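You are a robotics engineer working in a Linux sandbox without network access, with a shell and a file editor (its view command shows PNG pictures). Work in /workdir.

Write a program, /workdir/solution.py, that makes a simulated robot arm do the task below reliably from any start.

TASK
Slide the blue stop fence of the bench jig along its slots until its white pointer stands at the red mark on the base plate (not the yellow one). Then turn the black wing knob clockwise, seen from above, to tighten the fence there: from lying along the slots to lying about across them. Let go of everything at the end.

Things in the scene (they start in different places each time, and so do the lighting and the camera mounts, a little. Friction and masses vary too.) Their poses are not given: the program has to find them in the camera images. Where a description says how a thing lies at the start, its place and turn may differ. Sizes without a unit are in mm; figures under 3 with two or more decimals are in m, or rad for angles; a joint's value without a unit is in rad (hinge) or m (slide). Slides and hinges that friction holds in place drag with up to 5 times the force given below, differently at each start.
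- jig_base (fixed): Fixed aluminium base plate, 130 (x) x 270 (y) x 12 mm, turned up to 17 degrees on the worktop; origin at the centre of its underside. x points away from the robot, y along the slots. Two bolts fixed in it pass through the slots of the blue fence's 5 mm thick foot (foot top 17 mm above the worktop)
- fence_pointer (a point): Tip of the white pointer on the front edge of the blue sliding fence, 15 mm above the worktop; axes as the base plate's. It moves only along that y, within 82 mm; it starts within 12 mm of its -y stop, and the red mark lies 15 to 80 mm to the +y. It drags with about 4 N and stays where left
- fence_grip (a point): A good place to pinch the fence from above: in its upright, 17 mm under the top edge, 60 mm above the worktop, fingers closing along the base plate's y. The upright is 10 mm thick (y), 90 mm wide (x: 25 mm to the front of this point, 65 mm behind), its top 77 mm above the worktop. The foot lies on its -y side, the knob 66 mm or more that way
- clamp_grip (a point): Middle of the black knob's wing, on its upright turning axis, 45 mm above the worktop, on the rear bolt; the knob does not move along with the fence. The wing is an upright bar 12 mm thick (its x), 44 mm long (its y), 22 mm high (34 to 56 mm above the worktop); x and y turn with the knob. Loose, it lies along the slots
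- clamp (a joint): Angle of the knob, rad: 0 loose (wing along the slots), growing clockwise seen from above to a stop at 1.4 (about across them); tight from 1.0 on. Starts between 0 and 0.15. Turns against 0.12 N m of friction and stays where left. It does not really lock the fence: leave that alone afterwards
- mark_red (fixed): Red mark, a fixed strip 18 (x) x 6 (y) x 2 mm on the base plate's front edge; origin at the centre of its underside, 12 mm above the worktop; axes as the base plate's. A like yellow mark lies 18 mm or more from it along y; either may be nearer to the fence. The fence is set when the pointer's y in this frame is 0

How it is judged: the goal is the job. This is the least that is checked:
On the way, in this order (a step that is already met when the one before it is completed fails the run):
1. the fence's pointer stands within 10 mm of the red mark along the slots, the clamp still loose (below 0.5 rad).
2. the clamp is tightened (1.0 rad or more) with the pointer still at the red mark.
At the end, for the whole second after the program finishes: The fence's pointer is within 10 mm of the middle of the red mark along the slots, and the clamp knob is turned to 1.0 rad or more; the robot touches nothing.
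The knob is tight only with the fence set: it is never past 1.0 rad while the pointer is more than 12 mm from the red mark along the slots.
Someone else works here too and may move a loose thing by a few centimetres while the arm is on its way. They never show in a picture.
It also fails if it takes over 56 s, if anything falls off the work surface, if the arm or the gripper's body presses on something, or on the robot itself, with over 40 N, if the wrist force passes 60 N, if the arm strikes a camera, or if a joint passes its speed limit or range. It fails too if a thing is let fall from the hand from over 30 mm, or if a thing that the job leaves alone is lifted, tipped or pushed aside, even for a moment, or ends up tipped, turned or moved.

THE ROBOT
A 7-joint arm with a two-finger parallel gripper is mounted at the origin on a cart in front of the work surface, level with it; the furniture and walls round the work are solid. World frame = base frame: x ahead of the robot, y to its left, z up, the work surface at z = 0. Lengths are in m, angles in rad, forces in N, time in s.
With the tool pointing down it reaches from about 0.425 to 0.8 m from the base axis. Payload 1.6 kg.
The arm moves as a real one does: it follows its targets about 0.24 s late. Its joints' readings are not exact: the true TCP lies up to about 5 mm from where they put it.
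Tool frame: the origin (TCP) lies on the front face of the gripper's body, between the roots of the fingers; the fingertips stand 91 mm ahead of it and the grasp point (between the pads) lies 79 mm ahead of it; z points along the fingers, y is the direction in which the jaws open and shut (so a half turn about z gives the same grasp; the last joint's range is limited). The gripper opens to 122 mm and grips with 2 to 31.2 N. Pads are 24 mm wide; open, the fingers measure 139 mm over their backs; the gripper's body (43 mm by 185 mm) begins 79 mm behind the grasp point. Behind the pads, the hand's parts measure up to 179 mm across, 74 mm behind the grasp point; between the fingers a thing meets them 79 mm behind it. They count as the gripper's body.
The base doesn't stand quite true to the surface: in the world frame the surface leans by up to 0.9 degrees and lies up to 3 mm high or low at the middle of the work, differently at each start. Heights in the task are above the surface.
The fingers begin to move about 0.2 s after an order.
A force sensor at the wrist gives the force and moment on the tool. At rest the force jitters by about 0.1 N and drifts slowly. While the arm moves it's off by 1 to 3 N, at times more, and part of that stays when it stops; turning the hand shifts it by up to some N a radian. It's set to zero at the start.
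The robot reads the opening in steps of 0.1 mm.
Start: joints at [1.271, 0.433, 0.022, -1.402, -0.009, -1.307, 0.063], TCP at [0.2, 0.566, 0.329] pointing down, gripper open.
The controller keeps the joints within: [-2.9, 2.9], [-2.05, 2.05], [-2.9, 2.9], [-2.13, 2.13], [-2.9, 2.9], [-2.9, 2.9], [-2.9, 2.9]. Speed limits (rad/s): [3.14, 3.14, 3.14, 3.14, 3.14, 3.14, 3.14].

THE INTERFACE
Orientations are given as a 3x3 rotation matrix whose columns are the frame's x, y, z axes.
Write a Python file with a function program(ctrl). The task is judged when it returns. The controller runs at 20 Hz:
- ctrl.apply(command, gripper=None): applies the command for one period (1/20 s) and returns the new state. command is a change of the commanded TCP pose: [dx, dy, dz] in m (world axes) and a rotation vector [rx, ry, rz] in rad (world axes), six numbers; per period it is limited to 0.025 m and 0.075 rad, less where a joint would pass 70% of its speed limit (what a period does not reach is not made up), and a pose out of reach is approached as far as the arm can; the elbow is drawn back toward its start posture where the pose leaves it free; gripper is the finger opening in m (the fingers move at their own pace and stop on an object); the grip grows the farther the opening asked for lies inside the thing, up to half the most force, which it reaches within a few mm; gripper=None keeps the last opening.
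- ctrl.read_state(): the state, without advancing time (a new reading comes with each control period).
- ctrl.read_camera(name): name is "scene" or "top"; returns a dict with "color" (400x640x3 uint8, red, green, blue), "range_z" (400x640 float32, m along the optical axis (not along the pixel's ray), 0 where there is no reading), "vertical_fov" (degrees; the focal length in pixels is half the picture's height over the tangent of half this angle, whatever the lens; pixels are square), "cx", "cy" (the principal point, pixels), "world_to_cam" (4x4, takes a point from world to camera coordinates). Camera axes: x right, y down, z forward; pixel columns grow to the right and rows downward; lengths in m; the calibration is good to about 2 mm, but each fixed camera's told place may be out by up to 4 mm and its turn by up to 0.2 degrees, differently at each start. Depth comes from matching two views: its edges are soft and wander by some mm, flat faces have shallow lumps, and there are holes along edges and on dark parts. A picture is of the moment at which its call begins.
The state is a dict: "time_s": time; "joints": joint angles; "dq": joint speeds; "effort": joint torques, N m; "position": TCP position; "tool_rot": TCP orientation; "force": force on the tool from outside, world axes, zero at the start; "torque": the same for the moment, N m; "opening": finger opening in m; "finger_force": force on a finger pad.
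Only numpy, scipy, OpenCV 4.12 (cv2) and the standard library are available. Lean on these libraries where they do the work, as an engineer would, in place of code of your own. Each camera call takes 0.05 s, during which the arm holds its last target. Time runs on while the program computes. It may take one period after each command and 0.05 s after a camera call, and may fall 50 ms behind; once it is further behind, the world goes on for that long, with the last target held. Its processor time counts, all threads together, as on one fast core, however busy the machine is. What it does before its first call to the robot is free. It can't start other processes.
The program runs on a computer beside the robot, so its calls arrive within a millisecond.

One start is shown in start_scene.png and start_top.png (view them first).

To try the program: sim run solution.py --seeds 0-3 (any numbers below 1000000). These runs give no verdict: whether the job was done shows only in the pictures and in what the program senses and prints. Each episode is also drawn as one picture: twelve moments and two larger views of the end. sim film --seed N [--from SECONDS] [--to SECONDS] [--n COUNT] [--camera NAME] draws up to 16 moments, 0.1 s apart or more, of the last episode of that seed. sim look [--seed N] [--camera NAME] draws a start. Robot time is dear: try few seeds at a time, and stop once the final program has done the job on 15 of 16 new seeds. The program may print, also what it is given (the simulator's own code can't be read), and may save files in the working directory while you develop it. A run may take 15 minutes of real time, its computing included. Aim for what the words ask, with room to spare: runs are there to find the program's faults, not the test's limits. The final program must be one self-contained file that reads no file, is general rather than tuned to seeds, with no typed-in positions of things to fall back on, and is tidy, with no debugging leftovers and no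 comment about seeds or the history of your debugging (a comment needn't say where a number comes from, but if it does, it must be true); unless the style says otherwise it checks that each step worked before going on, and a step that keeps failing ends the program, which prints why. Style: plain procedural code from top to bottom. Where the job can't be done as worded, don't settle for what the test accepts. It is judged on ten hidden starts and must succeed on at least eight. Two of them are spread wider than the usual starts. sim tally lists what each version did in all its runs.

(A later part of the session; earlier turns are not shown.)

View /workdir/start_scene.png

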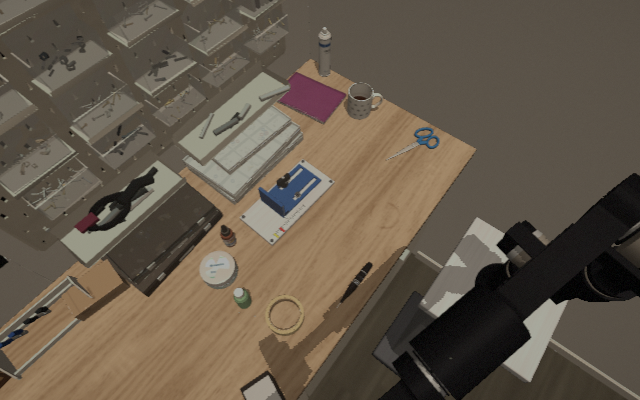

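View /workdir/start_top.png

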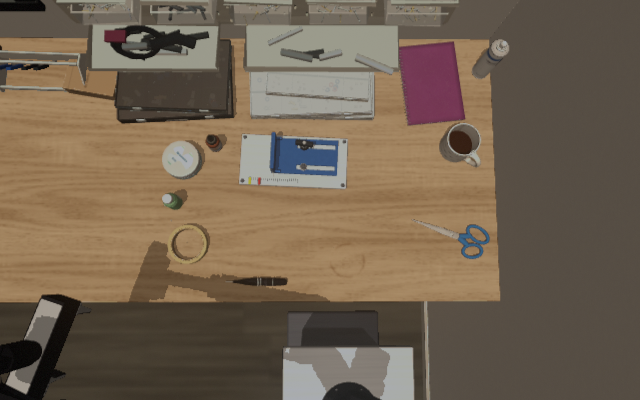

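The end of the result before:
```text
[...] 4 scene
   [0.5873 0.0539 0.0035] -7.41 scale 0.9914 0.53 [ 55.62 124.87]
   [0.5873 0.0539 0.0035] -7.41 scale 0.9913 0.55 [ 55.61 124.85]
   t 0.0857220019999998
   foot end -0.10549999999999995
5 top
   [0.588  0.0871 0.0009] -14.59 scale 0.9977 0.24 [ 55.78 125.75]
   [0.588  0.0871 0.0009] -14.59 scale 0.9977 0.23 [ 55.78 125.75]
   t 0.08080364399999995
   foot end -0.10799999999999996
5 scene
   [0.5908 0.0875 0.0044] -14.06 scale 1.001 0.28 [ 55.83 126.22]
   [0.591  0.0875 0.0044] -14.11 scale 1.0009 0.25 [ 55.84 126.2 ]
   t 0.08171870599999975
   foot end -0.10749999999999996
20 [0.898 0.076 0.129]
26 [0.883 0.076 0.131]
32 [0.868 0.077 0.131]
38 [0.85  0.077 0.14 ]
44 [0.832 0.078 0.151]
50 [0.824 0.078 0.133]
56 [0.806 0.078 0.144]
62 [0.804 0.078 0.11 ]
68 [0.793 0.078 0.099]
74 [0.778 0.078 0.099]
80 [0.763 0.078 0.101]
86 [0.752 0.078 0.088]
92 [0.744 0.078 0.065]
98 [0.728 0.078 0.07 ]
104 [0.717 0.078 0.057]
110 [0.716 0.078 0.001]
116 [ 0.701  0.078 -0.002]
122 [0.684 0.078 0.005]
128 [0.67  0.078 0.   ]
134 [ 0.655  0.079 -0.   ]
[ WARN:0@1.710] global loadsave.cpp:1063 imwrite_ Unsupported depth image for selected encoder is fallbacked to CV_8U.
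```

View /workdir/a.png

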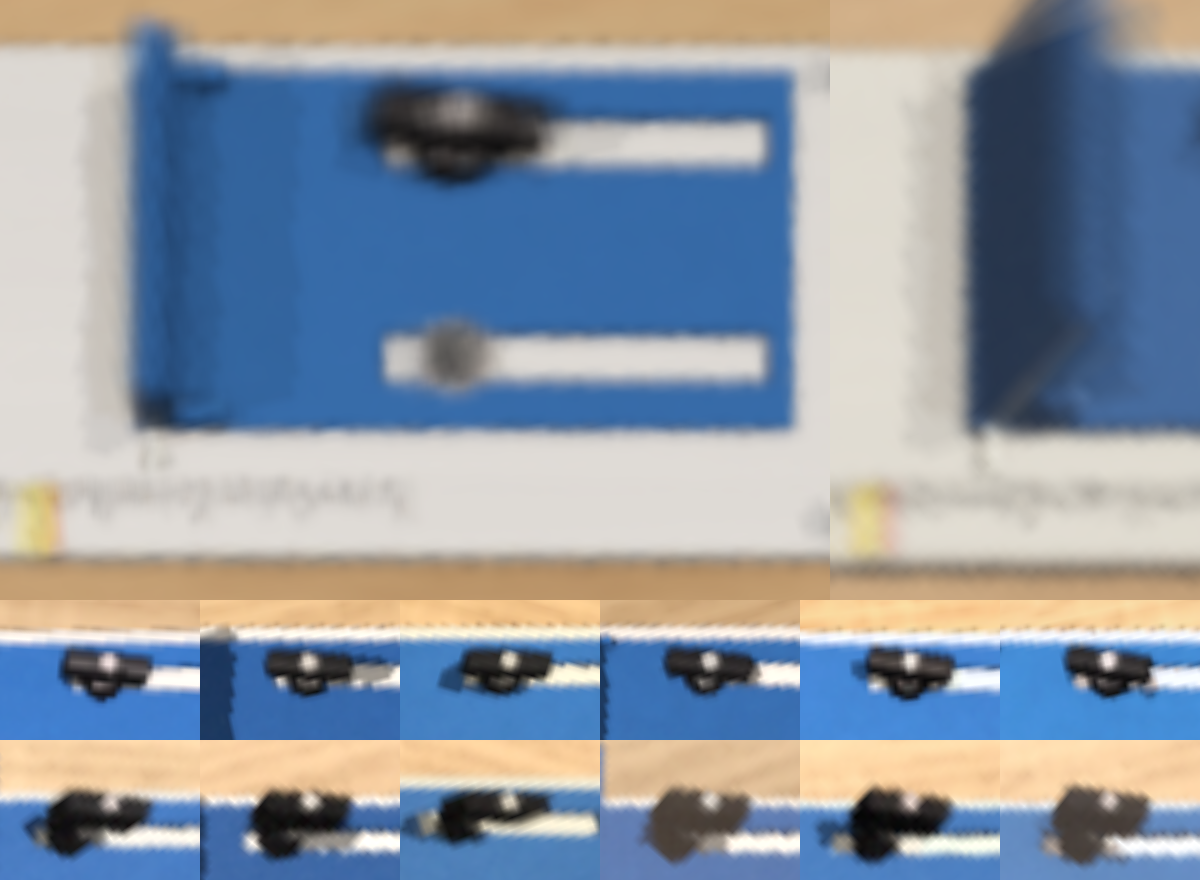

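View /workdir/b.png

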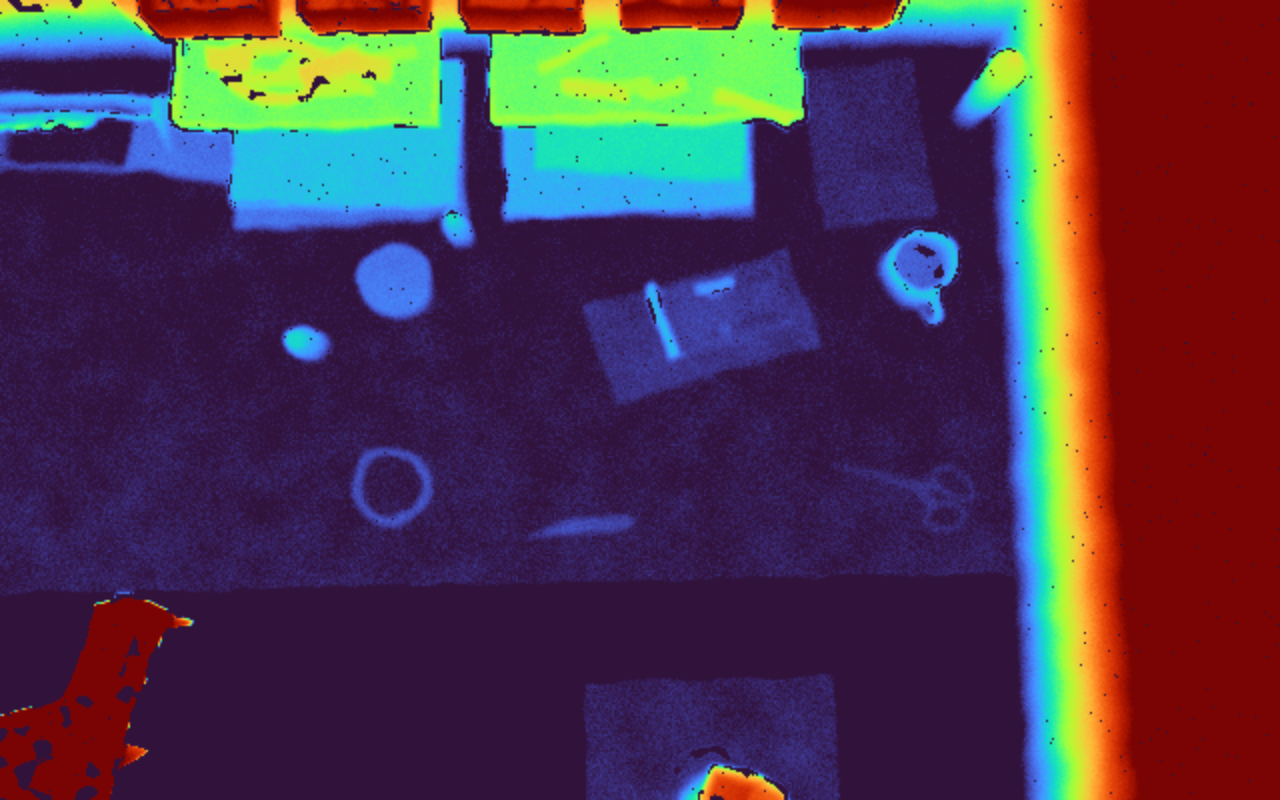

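```bash
cd /workdir; sed -i "/print('  '/d" per.py; cat >> per.py <<'E'


def find_fence(pic, origin, yaw):
    view, xy = plan_view(pic, origin, yaw, FOOT_TOP-.001, (0.002, 0.024), (-0.135, 0.135))
    prof = np.median(view[...,2]-view[...,0], axis=0)
    ys = xy[0,:,1]
    blue = np.median(warmth(view), axis=0) < np.median(warmth(view)[:, 4:10]) - 0.4
    return ys[np.argmax(blue)]+.160, ys[len(ys)-1-np.argmax(blue[::-1])]-.005

def find_mark(pic, origin, yaw):
    view, xy = plan_view(pic, origin, yaw, MARK_TOP, (-0.062, -0.048), (0.03, 0.134))
    red = np.log((view[...,0]+3)/(view[...,1]+3))
    return spot_centre(red-np.median(red), xy), red.max()-np.median(red)

def find_knob(pic, origin, yaw):
    view, xy = plan_view(pic, origin, yaw, WING_TOP+.001, (0.02, 0.06), (-0.06, 0.01))
    return view
E
cat > exp1.py <<'E'
exec(open('/workdir/per.py').read())
import pickle
def program(ctrl):
    log=[];pics={}
    pt=take_picture(ctrl,'top');ps=take_picture(ctrl,'scene')
    o,yaw=find_plate(pt);o2,yaw2=find_plate(ps)
    fy,fy2=find_fence(pt,o,yaw);m,_=find_mark(pt,o,yaw)
    print(o,o2,yaw,fy,fy2,m)
    o=(o+o2)/2;R=turn_z(yaw)
    s=ctrl.read_state();cmd={'p':s['position'].copy(),'R':s['tool_rot'].copy()}
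    def step(dp=np.zeros(3),dr=np.zeros(3),g=None,tag=''):
        s=ctrl.apply(np.r_[dp,dr],g);cmd['p']=cmd['p']+dp;cmd['R']=Rotation.from_rotvec(dr).as_matrix()@cmd['R']
        log.append((tag,s,cmd['p'],cmd['R']));return s
    def move(p,a,T,g=None,tag='',wait=15):
        Rg=turn_z(yaw+a)@np.diag([1,-1,-1]);p=o+R@np.array(p)+[0,0,.079]
        dp=p-cmd['p'];dr=Rotation.from_matrix(Rg@cmd['R'].T).as_rotvec()
        n=int(T*20);u=np.diff((1-np.cos(np.linspace(0,np.pi,n+1)))/2)
        for k in u: step(dp*k,dr*k,g,tag)
        for k in range(wait): s=step(tag=tag+'w')
    move([-.0075,fy,.13],0,3,.04,'go')
    pics['hover']=[take_picture(ctrl,n) for n in('top','scene')]
    move([-.0075,fy,.06],0,1.2,.04,'down')
    for g in np.linspace(.04,0,40): step(g=g,tag='close')
    for k in range(15): step(tag='closew')
    move([-.0075,m[1],.06],0,2.5,None,'slide')
    pics['slide']=[take_picture(ctrl,n) for n in('top','scene')]
    for k in range(20): step(g=.04,tag='open')
    move([-.0075,m[1],.13],0,1,None,'up',0)
    move([.039,-.025,.13],np.pi/2,2.,None,'over')
    pics['over']=[take_picture(ctrl,n) for n in('top','scene')]
    move([.039,-.025,.051],np.pi/2,1.5,None,'down2')
    for g in np.linspace(.04,0,40): step(g=g,tag='close2')
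    for k in range(15): step(tag='close2w')
    move([.039,-.025,.051],np.pi/2-1.3,3,None,'turn')
    for k in range(20): step(g=.04,tag='open2')
    move([.039,-.025,.13],np.pi/2-1.3,1,None,'up2',0)
    move([-.08,.3,.2],0,2,None,'away')
    pics['end']=[take_picture(ctrl,n) for n in('top','scene')]
    print(find_fence(pics['end'][0],*find_plate(pt)))
    pickle.dump((log,pics,o,yaw),open('log.pkl','wb'))
E
cat > show.py <<'E'
import pickle,sys,numpy as np
from scipy.spatial.transform import Rotation as Ro
np.set_printoptions(precision=1,suppress=True,linewidth=200,sign=' ',floatmode='fixed')
log,pics,o,yaw=pickle.load(open('log.pkl','rb'));R=Ro.from_euler('z',yaw).as_matrix()
for i,(t,s,p,Rc) in enumerate(log):
    if i%4==0: print(f"{s['time_s']:.2f} {t:7s}",R.T@(s['position']+s['tool_rot'][:,2]*.079-o)*1e3,'e',R.T@(s['position']-p)*1e3,np.degrees(Ro.from_matrix(s['tool_rot']@Rc.T).as_rotvec()),'F',R.T@s['force'],f"Tz {s['torque'][2]:.2f} op {s['opening']*1e3:.1f} ff {s['finger_force']:.1f}")
E
sim run exp1.py --seeds 0; python3 show.py; ls pics
```

```text
seed 0: ran (32.57 s, 0.33 s of it while the program computed)
  peaks (forces smoothed over 0.04 s; joint_speed as a share of its limit): {'wrist_N': 15.48, 'joint_speed': 0.46}
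  printed:
    [0.49636653 0.00520649 0.00401386] [0.48864348 0.00612619 0.00228435] -0.2934834847917159 0.04200000000000001 0.040000000000000153 [-0.05547953  0.11376307]
    (np.float64(0.11850000000000008), np.float64(0.11900000000000022))
seed 0 drawn, picture: /workdir/pics/film_7_0.png
1 run
0.44 go      [-445.6  452.6  246.7] e [-0.3  0.3  0.1] [ 0.0 -0.0  0.1] F [-0.2 -0.2  0.1] Tz -0.00 op 122.0 ff 0.0
0.64 go      [-445.4  452.5  247.4] e [-7.3  6.8  2.6] [ 0.1 -0.1  1.5] F [-0.3  0.3  0.1] Tz -0.01 op 117.6 ff 0.0
0.84 go      [-440.2  447.1  246.9] e [-18.8  16.6   6.5] [ 0.1 -0.3  3.8] F [-0.5  0.0  0.1] Tz 0.00 op 81.4 ff 0.0
1.04 go      [-420.7  431.2  241.8] e [-24.4  24.4   8.0] [-0.2 -0.3  5.4] F [-0.1  0.8  0.6] Tz 0.00 op 44.4 ff 0.0
1.24 go      [-395.7  408.7  235.3] e [-31.8  32.4  10.2] [-0.3 -0.3  7.0] F [-1.0  0.7 -0.1] Tz 0.00 op 40.1 ff 0.0
1.44 go      [-364.2  379.8  227.4] e [-38.6  39.4  12.5] [-0.3 -0.3  8.5] F [ 0.2 -0.9 -0.3] Tz 0.02 op 40.0 ff 0.0
1.64 go      [-326.5  345.1  217.8] e [-43.7  44.8  14.3] [-0.3 -0.3  9.6] F [ 0.5  0.4  1.9] Tz 0.01 op 40.0 ff 0.0
1.84 go      [-284.4  306.0  206.8] e [-46.8  48.1  15.4] [-0.3 -0.2 10.2] F [ 0.5  0.2 -0.2] Tz 0.01 op 40.0 ff 0.0
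2.04 go      [-239.6  264.3  195.1] e [-47.7  49.2  15.8] [-0.2 -0.2 10.5] F [ 1.3  0.6 -0.2] Tz -0.01 op 40.0 ff 0.0
2.24 go      [-194.4  221.8  184.4] e [-46.7  48.0  17.0] [-0.1 -0.2 10.2] F [ 0.9 -0.7  0.3] Tz -0.00 op 40.0 ff 0.0
2.44 go      [-150.4  180.4  175.0] e [-43.7  44.6  18.4] [ 0.1 -0.4  9.5] F [-0.0  0.9 -1.1] Tz -0.00 op 40.0 ff 0.0
2.64 go      [-110.4  141.2  163.4] e [-39.1  38.8  16.4] [ 0.0 -0.3  8.4] F [ 0.6 -0.2 -0.4] Tz -0.00 op 40.0 ff 0.0
2.84 go      [-77.7 104.8 152.1] e [-34.7  29.9  12.7] [-0.1  0.2  6.9] F [ 0.6 -0.5  0.2] Tz 0.00 op 40.0 ff 0.0
3.04 go      [-47.5  77.3 144.4] e [-25.5  21.7  10.5] [-0.1  0.1  5.1] F [ 0.3 -0.5  0.9] Tz -0.01 op 40.0 ff 0.0
3.24 go      [-24.8  53.7 139.0] e [-14.7   9.5   8.3] [-0.2  0.0  2.8] F [ 1.0 -0.8  0.3] Tz -0.01 op 40.0 ff 0.0
3.44 gow     [-10.0  41.0 134.1] e [-2.5 -0.6  4.1] [-0.2  0.1  0.5] F [ 0.5 -0.5  0.3] Tz -0.01 op 40.0 ff 0.0
3.64 gow     [ -6.0  40.6 131.1] e [ 1.7 -0.9  1.1] [-0.3  0.2  0.0] F [ 0.4 -0.6 -0.4] Tz -0.00 op 40.0 ff 0.0
3.84 gow     [ -4.8  41.4 129.7] e [ 2.9 -0.0 -0.3] [-0.4  0.3  0.1] F [ 0.5 -0.5  0.0] Tz -0.01 op 40.0 ff 0.0
4.04 gow     [ -4.2  42.9 128.4] e [ 3.7  1.6 -1.6] [-0.5  0.4  0.2] F [ 0.5 -0.3  0.1] Tz -0.01 op 40.0 ff 0.0
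4.44 down    [ -4.6  41.4 130.2] e [ 3.1 -0.0  1.3] [-0.4  0.3  0.1] F [ 0.6 -0.4 -0.1] Tz -0.01 op 40.0 ff 0.0
4.64 down    [ -4.5  40.6 128.7] e [ 3.2 -0.9  9.0] [-0.3  0.2 -0.0] F [ 0.9 -0.3  0.0] Tz -0.02 op 40.0 ff 0.0
4.84 down    [ -4.1  40.7 123.8] e [ 3.2 -1.1 19.7] [-0.2 -0.1 -0.0] F [ 0.4 -0.4  0.6] Tz -0.00 op 40.0 ff 0.0
5.04 down    [ -4.3  40.8 108.4] e [ 3.2 -0.9 22.5] [-0.3  0.0 -0.0] F [ 0.5 -1.0 -0.2] Tz 0.00 op 40.0 ff 0.0
5.24 down    [-4.5 40.5 89.5] e [ 3.1 -0.9 19.3] [-0.4  0.2  0.0] F [ 1.0 -1.1  0.3] Tz -0.01 op 40.0 ff 0.0
5.44 down    [-4.6 40.3 73.5] e [ 3.1 -1.1 12.3] [-0.4  0.3  0.0] F [ 0.1 -0.4  0.3] Tz -0.00 op 40.0 ff 0.0
5.64 downw   [-4.8 40.5 63.9] e [ 3.0 -0.9  3.9] [-0.4  0.3  0.0] F [ 0.2 -0.5 -0.1] Tz -0.01 op 40.0 ff 0.0
5.84 downw   [-4.7 40.6 61.1] e [ 3.0 -0.8  1.0] [-0.3  0.3 -0.0] F [ 0.9 -0.5 -0.0] Tz -0.00 op 40.0 ff 0.0
6.04 downw   [-4.8 40.5 60.2] e [ 3.0 -0.9  0.2] [-0.4  0.3 -0.0] F [ 0.8 -0.4  0.2] Tz -0.01 op 40.0 ff 0.0
6.24 downw   [-4.9 40.4 59.5] e [ 2.9 -1.0 -0.6] [-0.4  0.4 -0.0] F [ 0.2 -0.1 -0.1] Tz -0.01 op 40.0 ff 0.0
6.44 close   [-5.1 40.3 58.8] e [ 2.8 -1.0 -1.2] [-0.4  0.4 -0.0] F [ 0.4 -0.2 -0.1] Tz -0.01 op 40.0 ff 0.0
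6.64 close   [-5.2 40.2 58.2] e [ 2.8 -1.1 -1.8] [-0.4  0.5 -0.0] F [ 0.7 -0.5  0.2] Tz -0.00 op 38.4 ff 0.0
6.84 close   [-5.0 40.3 58.9] e [ 2.9 -1.0 -1.1] [-0.4  0.4 -0.0] F [ 0.5 -0.3  0.1] Tz 0.00 op 34.5 ff 0.0
7.04 close   [-4.8 40.4 59.9] e [ 3.0 -1.0 -0.1] [-0.4  0.3 -0.0] F [ 0.4 -0.2  0.1] Tz 0.00 op 30.3 ff 0.0
7.24 close   [-4.7 40.5 60.3] e [ 3.0 -0.9  0.3] [-0.4  0.3 -0.0] F [ 0.6 -0.2 -0.1] Tz -0.01 op 26.2 ff 0.0
7.44 close   [-4.7 40.5 60.3] e [ 3.0 -0.9  0.3] [-0.4  0.3 -0.0] F [ 0.3 -0.4 -0.1] Tz -0.01 op 22.1 ff 0.0
7.64 close   [-4.7 40.5 60.3] e [ 3.0 -0.9  0.3] [-0.4  0.3 -0.0] F [ 0.5 -0.2  0.0] Tz -0.01 op 17.9 ff 0.0
7.84 close   [-4.7 40.0 60.3] e [ 3.0 -1.4  0.3] [-0.4  0.3 -0.1] F [ 0.7 -0.8  0.1] Tz -0.01 op 13.9 ff 0.1
8.04 close   [-4.8 38.2 60.4] e [ 3.2 -3.2  0.4] [-0.3  0.4 -0.2] F [-0.0 -0.5  0.4] Tz -0.00 op 10.1 ff 15.6
8.24 close   [-4.8 38.2 60.4] e [ 3.2 -3.2  0.4] [-0.3  0.4 -0.2] F [ 0.1 -0.8  0.7] Tz -0.00 op 10.1 ff 15.6
8.44 closew  [-4.8 38.2 60.4] e [ 3.1 -3.1  0.4] [-0.4  0.4 -0.2] F [-0.3 -1.7  0.9] Tz -0.01 op 10.1 ff 15.6
8.64 closew  [-4.8 38.3 60.4] e [ 3.0 -2.9  0.4] [-0.5  0.4 -0.2] F [-0.1 -3.4  1.0] Tz -0.02 op 10.1 ff 15.6
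8.84 closew  [-4.8 38.3 60.4] e [ 3.0 -2.8  0.3] [-0.6  0.4 -0.0] F [-0.5 -3.8  1.5] Tz -0.09 op 10.2 ff 15.7
9.04 closew  [-4.7 38.3 60.4] e [ 3.0 -2.9  0.3] [-0.5  0.4 -0.1] F [-1.0 -3.8  1.5] Tz -0.07 op 10.1 ff 15.6
9.24 slide   [-4.7 38.3 60.4] e [ 3.0 -4.0  0.4] [-0.5  0.4 -0.1] F [-1.5 -4.1  1.4] Tz -0.07 op 10.1 ff 15.6
9.44 slide   [-4.7 40.1 60.4] e [ 3.0 -5.6  0.4] [-0.5  0.3 -0.1] F [-1.1 -4.4  3.1] Tz -0.08 op 10.1 ff 15.6
9.64 slide   [-4.8 42.1 60.4] e [ 2.9 -9.0  0.4] [-0.4  0.2 -0.1] F [ 0.6 -4.7  3.8] Tz -0.02 op 10.1 ff 15.6
9.84 slide   [-4.7 47.5 60.5] e [  2.8 -10.7   0.5] [-0.3  0.1 -0.1] F [ 2.3 -4.6 -4.4] Tz -0.01 op 10.1 ff 15.6
10.04 slide   [-4.7 55.4 60.6] e [  2.8 -10.9   0.6] [-0.3  0.1 -0.1] F [ 2.4 -4.3 -8.0] Tz -0.02 op 10.1 ff 15.6
10.24 slide   [-4.7 64.1 60.7] e [  2.9 -11.0   0.7] [-0.3  0.2 -0.1] F [ 1.6 -4.4 -6.4] Tz -0.06 op 10.1 ff 15.6
10.44 slide   [-4.7 72.9 60.8] e [  3.0 -11.2   0.8] [-0.3  0.3 -0.1] F [ 1.8 -4.0 -5.5] Tz -0.09 op 10.1 ff 15.6
10.64 slide   [-4.7 81.7 60.8] e [  3.1 -10.9   0.8] [-0.4  0.3 -0.1] F [ 2.3 -5.4 -4.4] Tz -0.11 op 10.1 ff 15.6
10.84 slide   [-4.6 90.4 60.9] e [ 3.1 -9.8  0.9] [-0.3  0.3 -0.0] F [ 1.5 -5.0 -3.2] Tz -0.11 op 10.1 ff 15.6
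11.04 slide   [-4.6 98.2 60.9] e [ 3.1 -8.2  0.9] [-0.3  0.3 -0.0] F [ 1.2 -4.7 -1.1] Tz -0.13 op 10.1 ff 15.6
11.24 slide   [ -4.6 104.6  61.0] e [ 3.1 -6.1  1.0] [-0.3  0.2 -0.0] F [ 0.5 -4.3  0.1] Tz -0.13 op 10.1 ff 15.6
11.44 slide   [ -4.6 109.2  61.0] e [ 3.1 -3.8  1.0] [-0.3  0.2 -0.0] F [ 0.2 -4.9  1.3] Tz -0.14 op 10.1 ff 15.6
11.64 slidew  [ -4.6 111.7  61.0] e [ 3.1 -1.5  1.0] [-0.3  0.2 -0.0] F [-0.4 -4.8  3.8] Tz -0.14 op 10.1 ff 15.6
11.84 slidew  [ -4.6 112.6  61.0] e [ 3.1 -0.6  1.0] [-0.3  0.2  0.0] F [-0.4 -4.8  4.6] Tz -0.15 op 10.1 ff 15.6
12.04 slidew  [ -4.6 113.3  61.0] e [ 3.0  0.1  1.0] [-0.3  0.2  0.1] F [ 0.0 -4.6  5.1] Tz -0.16 op 10.1 ff 15.6
12.24 slidew  [ -4.6 113.9  61.0] e [ 3.0  0.7  1.0] [-0.4  0.2  0.1] F [ 0.4 -4.4  5.1] Tz -0.18 op 10.1 ff 15.6
12.64 open    [ -4.6 114.5  61.0] e [ 2.9  1.3  1.0] [-0.4  0.1  0.1] F [ 0.6 -4.4  5.9] Tz -0.19 op 10.1 ff 15.6
12.84 open    [ -7.0 124.4  59.6] e [ 0.5 10.0 -0.4] [ 0.5 -0.1  0.8] F [-0.8  0.9  0.9] Tz -0.01 op 31.3 ff 0.0
13.04 open    [ -7.1 121.2  59.5] e [ 0.6  7.4 -0.5] [ 0.1  0.2  0.9] F [ 0.8 -0.4  0.3] Tz -0.01 op 39.8 ff 0.0
13.24 open    [ -3.8 114.2  59.8] e [ 3.9  0.7 -0.2] [-0.2  0.2  0.1] F [ 0.5 -0.4 -0.1] Tz -0.02 op 40.0 ff 0.0
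13.44 open    [ -3.5 112.9  59.6] e [ 4.2 -0.4 -0.4] [-0.3  0.2 -0.0] F [ 0.1 -0.2  0.1] Tz -0.01 op 40.0 ff 0.0
13.64 up      [ -4.8 112.9  59.2] e [ 3.0 -0.3 -4.6] [-0.4  0.3  0.1] F [ 0.5 -0.5 -0.3] Tz 0.00 op 40.0 ff 0.0
13.84 up      [ -7.6 113.1  61.7] e [  0.6   0.2 -17.4] [-0.4  0.6  0.2] F [ 0.2 -0.2 -0.2] Tz -0.01 op 40.0 ff 0.0
14.04 up      [ -7.9 110.4  76.2] e [  0.4  -2.3 -24.2] [-0.5  0.8  0.0] F [ 0.1  0.1 -0.2] Tz -0.01 op 40.0 ff 0.0
14.24 up      [ -4.6 111.9  97.7] e [  3.1  -1.3 -22.1] [-0.4  0.2 -0.0] F [ 0.3 -0.5 -0.2] Tz -0.01 op 40.0 ff 0.0
14.44 up      [ -4.2 111.6 116.6] e [  3.4  -1.6 -12.9] [-0.4  0.2 -0.1] F [ 0.5 -0.1 -0.8] Tz -0.01 op 40.0 ff 0.0
14.64 over    [ -4.2 111.5 127.2] e [ 2.8  0.2 -2.8] [-0.4  0.2 -1.3] F [ 0.6 -0.7 -0.2] Tz -0.00 op 40.0 ff 0.0
14.84 over    [ -3.8 110.1 129.7] e [ 0.5  7.1 -0.3] [-0.4  0.2 -5.2] F [ 0.1 -0.3 -0.6] Tz -0.01 op 40.0 ff 0.0
15.04 over    [   1.2  104.1  132.2] e [  0.3  15.1   2.2] [-0.3 -0.1 -9.4] F [-0.0 -0.3 -0.1] Tz -0.01 op 40.0 ff 0.0
15.24 over    [   6.1   91.1  132.6] e [-1.1 20.5  2.6] [ -0.3  -0.2 -13.0] F [ 0.8  0.8 -0.6] Tz -0.01 op 40.0 ff 0.0
15.44 over    [  12.2   73.3  132.6] e [-2.1 23.8  2.6] [ -0.3  -0.3 -15.3] F [ 0.9  0.0  0.5] Tz 0.00 op 40.0 ff 0.0
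15.64 over    [  19.4   52.6  132.7] e [-2.4 24.8  2.7] [ -0.3  -0.4 -16.1] F [ 1.6 -0.6 -0.0] Tz 0.00 op 40.0 ff 0.0
15.84 over    [  26.8   31.1  132.7] e [-1.9 23.3  2.7] [ -0.3  -0.5 -15.2] F [ 0.7  0.9 -0.3] Tz -0.00 op 40.0 ff 0.0
16.04 over    [  33.6   10.9  132.8] e [-0.7 19.6  2.8] [ -0.3  -0.6 -13.0] F [ 1.1 -0.5  0.3] Tz -0.01 op 40.0 ff 0.0
16.24 over    [ 39.3  -6.1 132.8] e [  1.1  13.9   2.8] [-0.3 -0.6 -9.5] F [ 0.7 -0.3 -0.3] Tz 0.00 op 40.0 ff 0.0
16.44 over    [ 43.3 -18.2 132.8] e [ 3.4  6.7  2.8] [-0.3 -0.7 -5.1] F [-0.7 -1.1 -0.2] Tz -0.00 op 40.0 ff 0.0
16.64 overw   [ 44.6 -24.4 132.8] e [ 4.7  0.8  2.8] [-0.3 -0.6 -1.2] F [-0.1  0.2  0.2] Tz 0.00 op 40.0 ff 0.0
16.84 overw   [ 44.4 -25.9 132.8] e [ 4.5 -0.8  2.8] [-0.3 -0.6 -0.2] F [ 0.3  0.3 -0.2] Tz -0.01 op 40.0 ff 0.0
17.04 overw   [ 42.8 -26.8 132.7] e [ 3.0 -1.5  2.7] [-0.3 -0.5 -0.1] F [-0.1 -0.4  0.4] Tz -0.00 op 40.0 ff 0.0
17.24 overw   [ 41.8 -26.5 132.3] e [ 2.1 -1.2  2.2] [-0.3 -0.4  0.0] F [ 0.2  0.1  0.2] Tz 0.00 op 40.0 ff 0.0
17.64 down2   [ 40.9 -26.6 129.2] e [ 1.5 -1.3  2.6] [-0.3 -0.2  0.0] F [ 0.2  0.1 -0.1] Tz 0.00 op 40.0 ff 0.0
17.84 down2   [ 42.2 -26.2 126.4] e [ 2.7 -1.0  9.5] [-0.3 -0.3  0.0] F [-0.1  0.3  0.2] Tz -0.00 op 40.0 ff 0.0
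18.04 down2   [ 45.8 -25.1 119.7] e [ 5.7 -0.1 17.0] [-0.3 -0.8 -0.0] F [-0.1 -0.0  0.5] Tz -0.00 op 40.0 ff 0.0
18.24 down2   [ 44.0 -25.7 105.3] e [ 4.2 -0.5 18.9] [-0.3 -0.5 -0.0] F [-0.5 -0.9 -0.6] Tz -0.00 op 40.0 ff 0.0
18.44 down2   [ 42.6 -26.1  89.1] e [ 3.1 -0.9 18.3] [-0.3 -0.3  0.0] F [-0.7  0.4  0.2] Tz 0.00 op 40.0 ff 0.0
18.64 down2   [ 42.6 -26.1  73.6] e [ 3.0 -0.9 15.1] [-0.3 -0.3  0.0] F [-0.7  0.3  0.0] Tz 0.01 op 40.0 ff 0.0
18.84 down2   [ 42.5 -26.1  61.2] e [ 3.0 -0.9  9.4] [-0.3 -0.3  0.0] F [-0.7  0.5 -0.4] Tz 0.00 op 40.0 ff 0.0
19.04 down2w  [ 42.5 -26.1  54.0] e [ 3.0 -0.9  3.0] [-0.3 -0.3  0.0] F [-0.3 -0.2 -0.1] Tz 0.01 op 40.0 ff 0.0
19.24 down2w  [ 42.6 -26.1  51.9] e [ 3.0 -0.9  0.9] [-0.3 -0.4  0.0] F [-0.4  0.2  0.2] Tz 0.01 op 40.0 ff 0.0
19.44 down2w  [ 42.2 -26.2  51.3] e [ 2.7 -1.0  0.3] [-0.3 -0.3  0.0] F [-0.2  0.2 -0.0] Tz 0.00 op 40.0 ff 0.0
19.64 down2w  [ 41.7 -26.4  50.9] e [ 2.2 -1.1 -0.1] [-0.3 -0.3 -0.0] F [-0.2  0.4  0.2] Tz 0.00 op 40.0 ff 0.0
19.84 close2  [ 41.2 -26.5  50.6] e [ 1.8 -1.3 -0.4] [-0.3 -0.2  0.0] F [ 0.1  0.2 -0.0] Tz 0.01 op 40.0 ff 0.0
20.04 close2  [ 40.9 -26.6  50.4] e [ 1.6 -1.3 -0.6] [-0.3 -0.2 -0.0] F [-0.2 -0.0  0.2] Tz 0.00 op 38.4 ff 0.0
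20.24 close2  [ 42.1 -26.3  51.0] e [ 2.6 -1.0  0.0] [-0.3 -0.3 -0.0] F [-0.2  0.1  0.2] Tz -0.01 op 34.5 ff 0.0
20.44 close2  [ 42.5 -26.2  51.2] e [ 2.9 -0.9  0.2] [-0.3 -0.4 -0.0] F [ 0.1  0.3  0.1] Tz 0.00 op 30.3 ff 0.0
20.64 close2  [ 42.6 -26.1  51.3] e [ 3.0 -0.9  0.3] [-0.3 -0.4 -0.0] F [ 0.2 -0.2  0.0] Tz 0.00 op 26.2 ff 0.0
20.84 close2  [ 42.7 -26.1  51.3] e [ 3.1 -0.9  0.3] [-0.3 -0.4 -0.0] F [ 0.2 -0.0  0.0] Tz -0.01 op 22.1 ff 0.0
21.04 close2  [ 42.6 -26.1  51.3] e [ 3.0 -0.9  0.3] [-0.3 -0.4 -0.0] F [-0.1  0.0  0.1] Tz -0.01 op 17.9 ff 0.0
21.24 close2  [ 41.8 -26.2  51.3] e [ 2.4 -1.0  0.3] [-0.2 -0.2 -0.7] F [-1.0 -0.1  0.3] Tz -0.06 op 13.9 ff 6.5
21.44 close2  [ 41.8 -26.2  51.2] e [ 2.4 -1.0  0.2] [-0.2 -0.2 -0.6] F [-1.5  0.4  1.4] Tz -0.27 op 13.8 ff 15.2
21.64 close2  [ 41.8 -26.2  51.2] e [ 2.4 -1.0  0.2] [-0.2 -0.2 -0.3] F [-1.9  0.6  1.4] Tz -0.32 op 13.9 ff 15.5
21.84 close2w [ 41.8 -26.2  51.2] e [ 2.4 -1.0  0.2] [-0.3 -0.2 -0.2] F [-2.3  0.5  2.1] Tz -0.33 op 13.9 ff 15.6
22.04 close2w [ 41.8 -26.2  51.2] e [ 2.4 -1.0  0.2] [-0.3 -0.2 -0.1] F [-3.0  0.4  2.5] Tz -0.35 op 13.9 ff 15.7
22.24 close2w [ 41.8 -26.2  51.2] e [ 2.4 -1.0  0.2] [-0.3 -0.2 -0.1] F [-3.6  0.5  2.8] Tz -0.36 op 14.0 ff 15.8
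22.44 close2w [ 41.8 -26.2  51.2] e [ 2.4 -1.0  0.2] [-0.3 -0.2 -0.0] F [-4.0  0.5  3.2] Tz -0.38 op 14.0 ff 15.8
22.64 turn    [ 41.8 -26.2  51.2] e [ 2.4 -1.0  0.2] [-0.3 -0.2  0.8] F [-4.7  0.3  3.7] Tz -0.35 op 14.0 ff 15.8
22.84 turn    [ 41.9 -26.2  51.2] e [ 2.4 -1.0  0.2] [-0.3 -0.2  2.6] F [-4.8  0.5  3.9] Tz -0.28 op 13.8 ff 15.2
23.04 turn    [ 41.8 -26.4  51.2] e [ 2.4 -1.0  0.2] [-0.3 -0.2  4.6] F [-5.4  0.0  4.6] Tz -0.15 op 13.1 ff 14.8
23.24 turn    [ 41.7 -26.8  51.2] e [ 2.3 -1.4  0.2] [-0.4 -0.2  6.3] F [-6.2 -0.6  5.3] Tz -0.09 op 12.1 ff 15.5
23.44 turn    [ 41.7 -27.0  51.2] e [ 2.3 -1.3  0.2] [-0.5 -0.1  9.8] F [-6.3 -0.6  5.0] Tz 0.45 op 12.4 ff 16.1
23.64 turn    [ 41.7 -27.3  51.2] e [ 2.3 -1.6  0.2] [-0.6 -0.1 11.1] F [-6.1 -1.1  4.6] Tz 0.53 op 13.6 ff 17.2
23.84 turn    [ 41.8 -27.3  51.1] e [ 2.4 -1.5  0.1] [-0.6 -0.0 11.8] F [-5.2 -1.0  5.3] Tz 0.54 op 13.6 ff 17.2
24.04 turn    [ 41.8 -27.3  51.1] e [ 2.5 -1.5  0.1] [-0.7  0.0 12.1] F [-6.1 -0.9  4.4] Tz 0.53 op 13.6 ff 17.2
24.24 turn    [ 41.9 -27.4  51.1] e [ 2.6 -1.4  0.1] [-0.7  0.1 12.1] F [-4.3 -0.9  4.6] Tz 0.53 op 13.6 ff 17.2
24.44 turn    [ 42.0 -27.4  51.1] e [ 2.8 -1.4  0.1] [-0.8  0.1 11.7] F [-5.5 -1.6  4.4] Tz 0.53 op 13.6 ff 17.2
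24.64 turn    [ 42.0 -27.5  51.1] e [ 2.9 -1.4  0.1] [-0.8  0.2 10.9] F [-5.0 -0.5  3.9] Tz 0.53 op 13.6 ff 17.2
24.84 turn    [ 42.1 -27.5  51.1] e [ 3.0 -1.4  0.1] [-0.8  0.2  9.8] F [-4.0 -0.6  3.7] Tz 0.53 op 13.6 ff 17.2
25.04 turn    [ 42.1 -27.6  51.1] e [ 3.0 -1.4  0.1] [-0.8  0.3  8.3] F [-4.4 -1.3  3.3] Tz 0.52 op 13.6 ff 17.2
25.24 turn    [ 42.1 -27.7  51.1] e [ 3.1 -1.4  0.1] [-0.8  0.3  6.7] F [-4.1 -1.6  3.9] Tz 0.54 op 13.6 ff 17.1
25.44 turn    [ 42.1 -27.7  51.1] e [ 3.1 -1.5  0.1] [-0.8  0.3  3.8] F [-4.4 -1.1  3.1] Tz 0.53 op 13.6 ff 17.1
25.64 turnw   [ 42.2 -27.7  51.0] e [ 3.3 -1.7  0.0] [-0.7  0.3  1.5] F [-5.5 -1.0  7.6] Tz 0.50 op 13.6 ff 17.1
25.84 turnw   [ 42.3 -27.7  50.9] e [ 3.6 -1.6 -0.1] [-0.7  0.5  1.2] F [-7.5 -1.2 13.3] Tz 0.51 op 13.6 ff 17.1
26.04 turnw   [ 42.3 -27.7  51.0] e [ 3.8 -1.5 -0.1] [-0.7  0.6  1.1] F [-8.5 -1.8 12.6] Tz 0.48 op 13.6 ff 16.9
26.24 open2   [ 42.4 -27.7  51.0] e [ 3.9 -1.5 -0.0] [-0.7  0.6  1.1] F [-9.4 -2.0 12.0] Tz 0.47 op 13.6 ff 16.9
26.44 open2   [ 47.6 -24.8  49.7] e [ 7.9  0.5 -1.3] [-0.3 -0.4 -1.5] F [ 0.8  1.2 -1.3] Tz -0.06 op 17.9 ff 0.0
26.64 open2   [ 47.1 -25.7  49.5] e [ 7.6 -0.2 -1.5] [-0.5 -0.3 -0.5] F [ 0.4  0.0  0.4] Tz 0.01 op 39.3 ff 0.0
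26.84 open2   [ 42.7 -25.2  50.4] e [ 3.7  0.4 -0.6] [-0.4  0.2 -0.1] F [-0.1 -0.4  0.1] Tz -0.01 op 40.0 ff 0.0
27.04 open2   [ 42.1 -26.2  51.2] e [ 3.2 -0.6  0.2] [-0.4  0.2 -0.1] F [ 0.5 -0.4  0.3] Tz -0.01 op 40.0 ff 0.0
27.24 up2     [ 41.8 -26.5  51.4] e [ 2.9 -0.9 -0.1] [-0.4  0.2 -0.0] F [ 0.4 -0.0 -0.0] Tz -0.00 op 40.0 ff 0.0
27.44 up2     [ 42.2 -26.5  52.6] e [  3.2  -0.9 -10.0] [-0.4  0.1 -0.0] F [ 0.4 -0.1 -0.1] Tz -0.01 op 40.0 ff 0.0
27.64 up2     [ 38.7 -27.6  61.0] e [  0.2  -1.9 -23.3] [-0.4  0.6 -0.0] F [-0.1 -0.2 -0.0] Tz -0.01 op 40.0 ff 0.0
27.84 up2     [ 41.5 -26.7  81.7] e [  2.5  -1.1 -26.7] [-0.4  0.2 -0.0] F [-0.0 -0.5  0.2] Tz -0.01 op 40.0 ff 0.0
28.04 up2     [ 42.3 -26.4 104.9] e [  3.2  -0.9 -20.8] [-0.4  0.1 -0.0] F [ 0.9 -0.4  0.8] Tz -0.01 op 40.0 ff 0.0
28.24 away    [ 42.3 -26.4 122.2] e [ 3.4 -1.4 -7.9] [-0.4  0.1  0.0] F [ 0.1 -0.6 -0.4] Tz -0.01 op 40.0 ff 0.0
28.44 away    [ 41.4 -25.5 128.8] e [  7.0 -12.3  -3.8] [-0.4  0.2  0.4] F [ 0.2 -0.7  0.1] Tz 0.00 op 40.0 ff 0.0
28.64 away    [ 38.9 -20.2 132.4] e [ 14.2 -33.5  -5.9] [-0.4  0.2  0.5] F [ 0.4 -0.5 -0.3] Tz 0.01 op 40.0 ff 0.0
28.84 away    [  29.7    6.7  137.9] e [ 19.2 -45.3  -8.8] [-0.4  0.2  1.4] F [ 0.4 -1.6 -0.5] Tz -0.01 op 40.0 ff 0.0
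29.04 away    [  17.2   42.5  145.9] e [ 23.9 -56.4 -10.9] [-0.4  0.2  1.9] F [ 0.8 -0.3  0.3] Tz 0.00 op 40.0 ff 0.0
29.24 away    [   1.2   88.2  155.6] e [ 26.5 -61.4 -12.1] [-0.4  0.2  2.2] F [ 0.6 -1.9 -0.5] Tz -0.00 op 40.0 ff 0.0
29.44 away    [-16.5 138.1 167.7] e [ 26.8 -61.1 -10.7] [-0.3  0.1  2.2] F [ 0.6 -0.1  1.0] Tz -0.00 op 40.0 ff 0.0
29.64 away    [-35.7 189.6 182.1] e [ 23.1 -53.4  -5.6] [-0.1 -0.2  2.3] F [ 0.3  0.1 -1.5] Tz -0.01 op 40.0 ff 0.0
29.84 away    [-53.2 234.3 192.0] e [ 17.7 -41.8  -2.9] [-0.1 -0.2  2.0] F [ 0.4 -0.1 -0.3] Tz -0.01 op 40.0 ff 0.0
30.04 away    [-66.5 268.6 199.4] e [ 11.6 -27.0   0.4] [ 0.0 -0.2  1.3] F [ 0.5 -0.7 -0.1] Tz 0.00 op 40.0 ff 0.0
30.24 awayw   [-74.5 289.7 203.0] e [  5.4 -10.2   3.0] [-0.0 -0.1  0.5] F [ 0.9 -0.3 -0.6] Tz -0.00 op 40.0 ff 0.0
30.44 awayw   [-76.6 296.5 201.4] e [ 3.5 -3.1  1.4] [-0.3  0.2  0.1] F [ 0.9 -0.6  0.1] Tz -0.01 op 40.0 ff 0.0
30.64 awayw   [-76.9 297.8 200.5] e [ 3.3 -1.6  0.5] [-0.4  0.3 -0.0] F [ 0.5 -0.5  0.0] Tz -0.00 op 40.0 ff 0.0
30.84 awayw   [-77.5 298.6 200.3] e [ 2.7 -0.8  0.3] [-0.4  0.3  0.0] F [ 0.6 -0.3  0.1] Tz -0.02 op 40.0 ff 0.0
film_7_0.png
```

View /workdir/pics/film_7_0.png

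```bash
cd /workdir; cp log.pkl log0.pkl; python3 -c "
import pickle,cv2,numpy as np
log,pics,o,yaw=pickle.load(open('log.pkl','rb'))
cv2.imwrite('a.png',np.vstack([np.hstack([p['color'][...,::-1] for p in v]) for v in pics.values()]).astype('u1'))"
```

View /workdir/a.png

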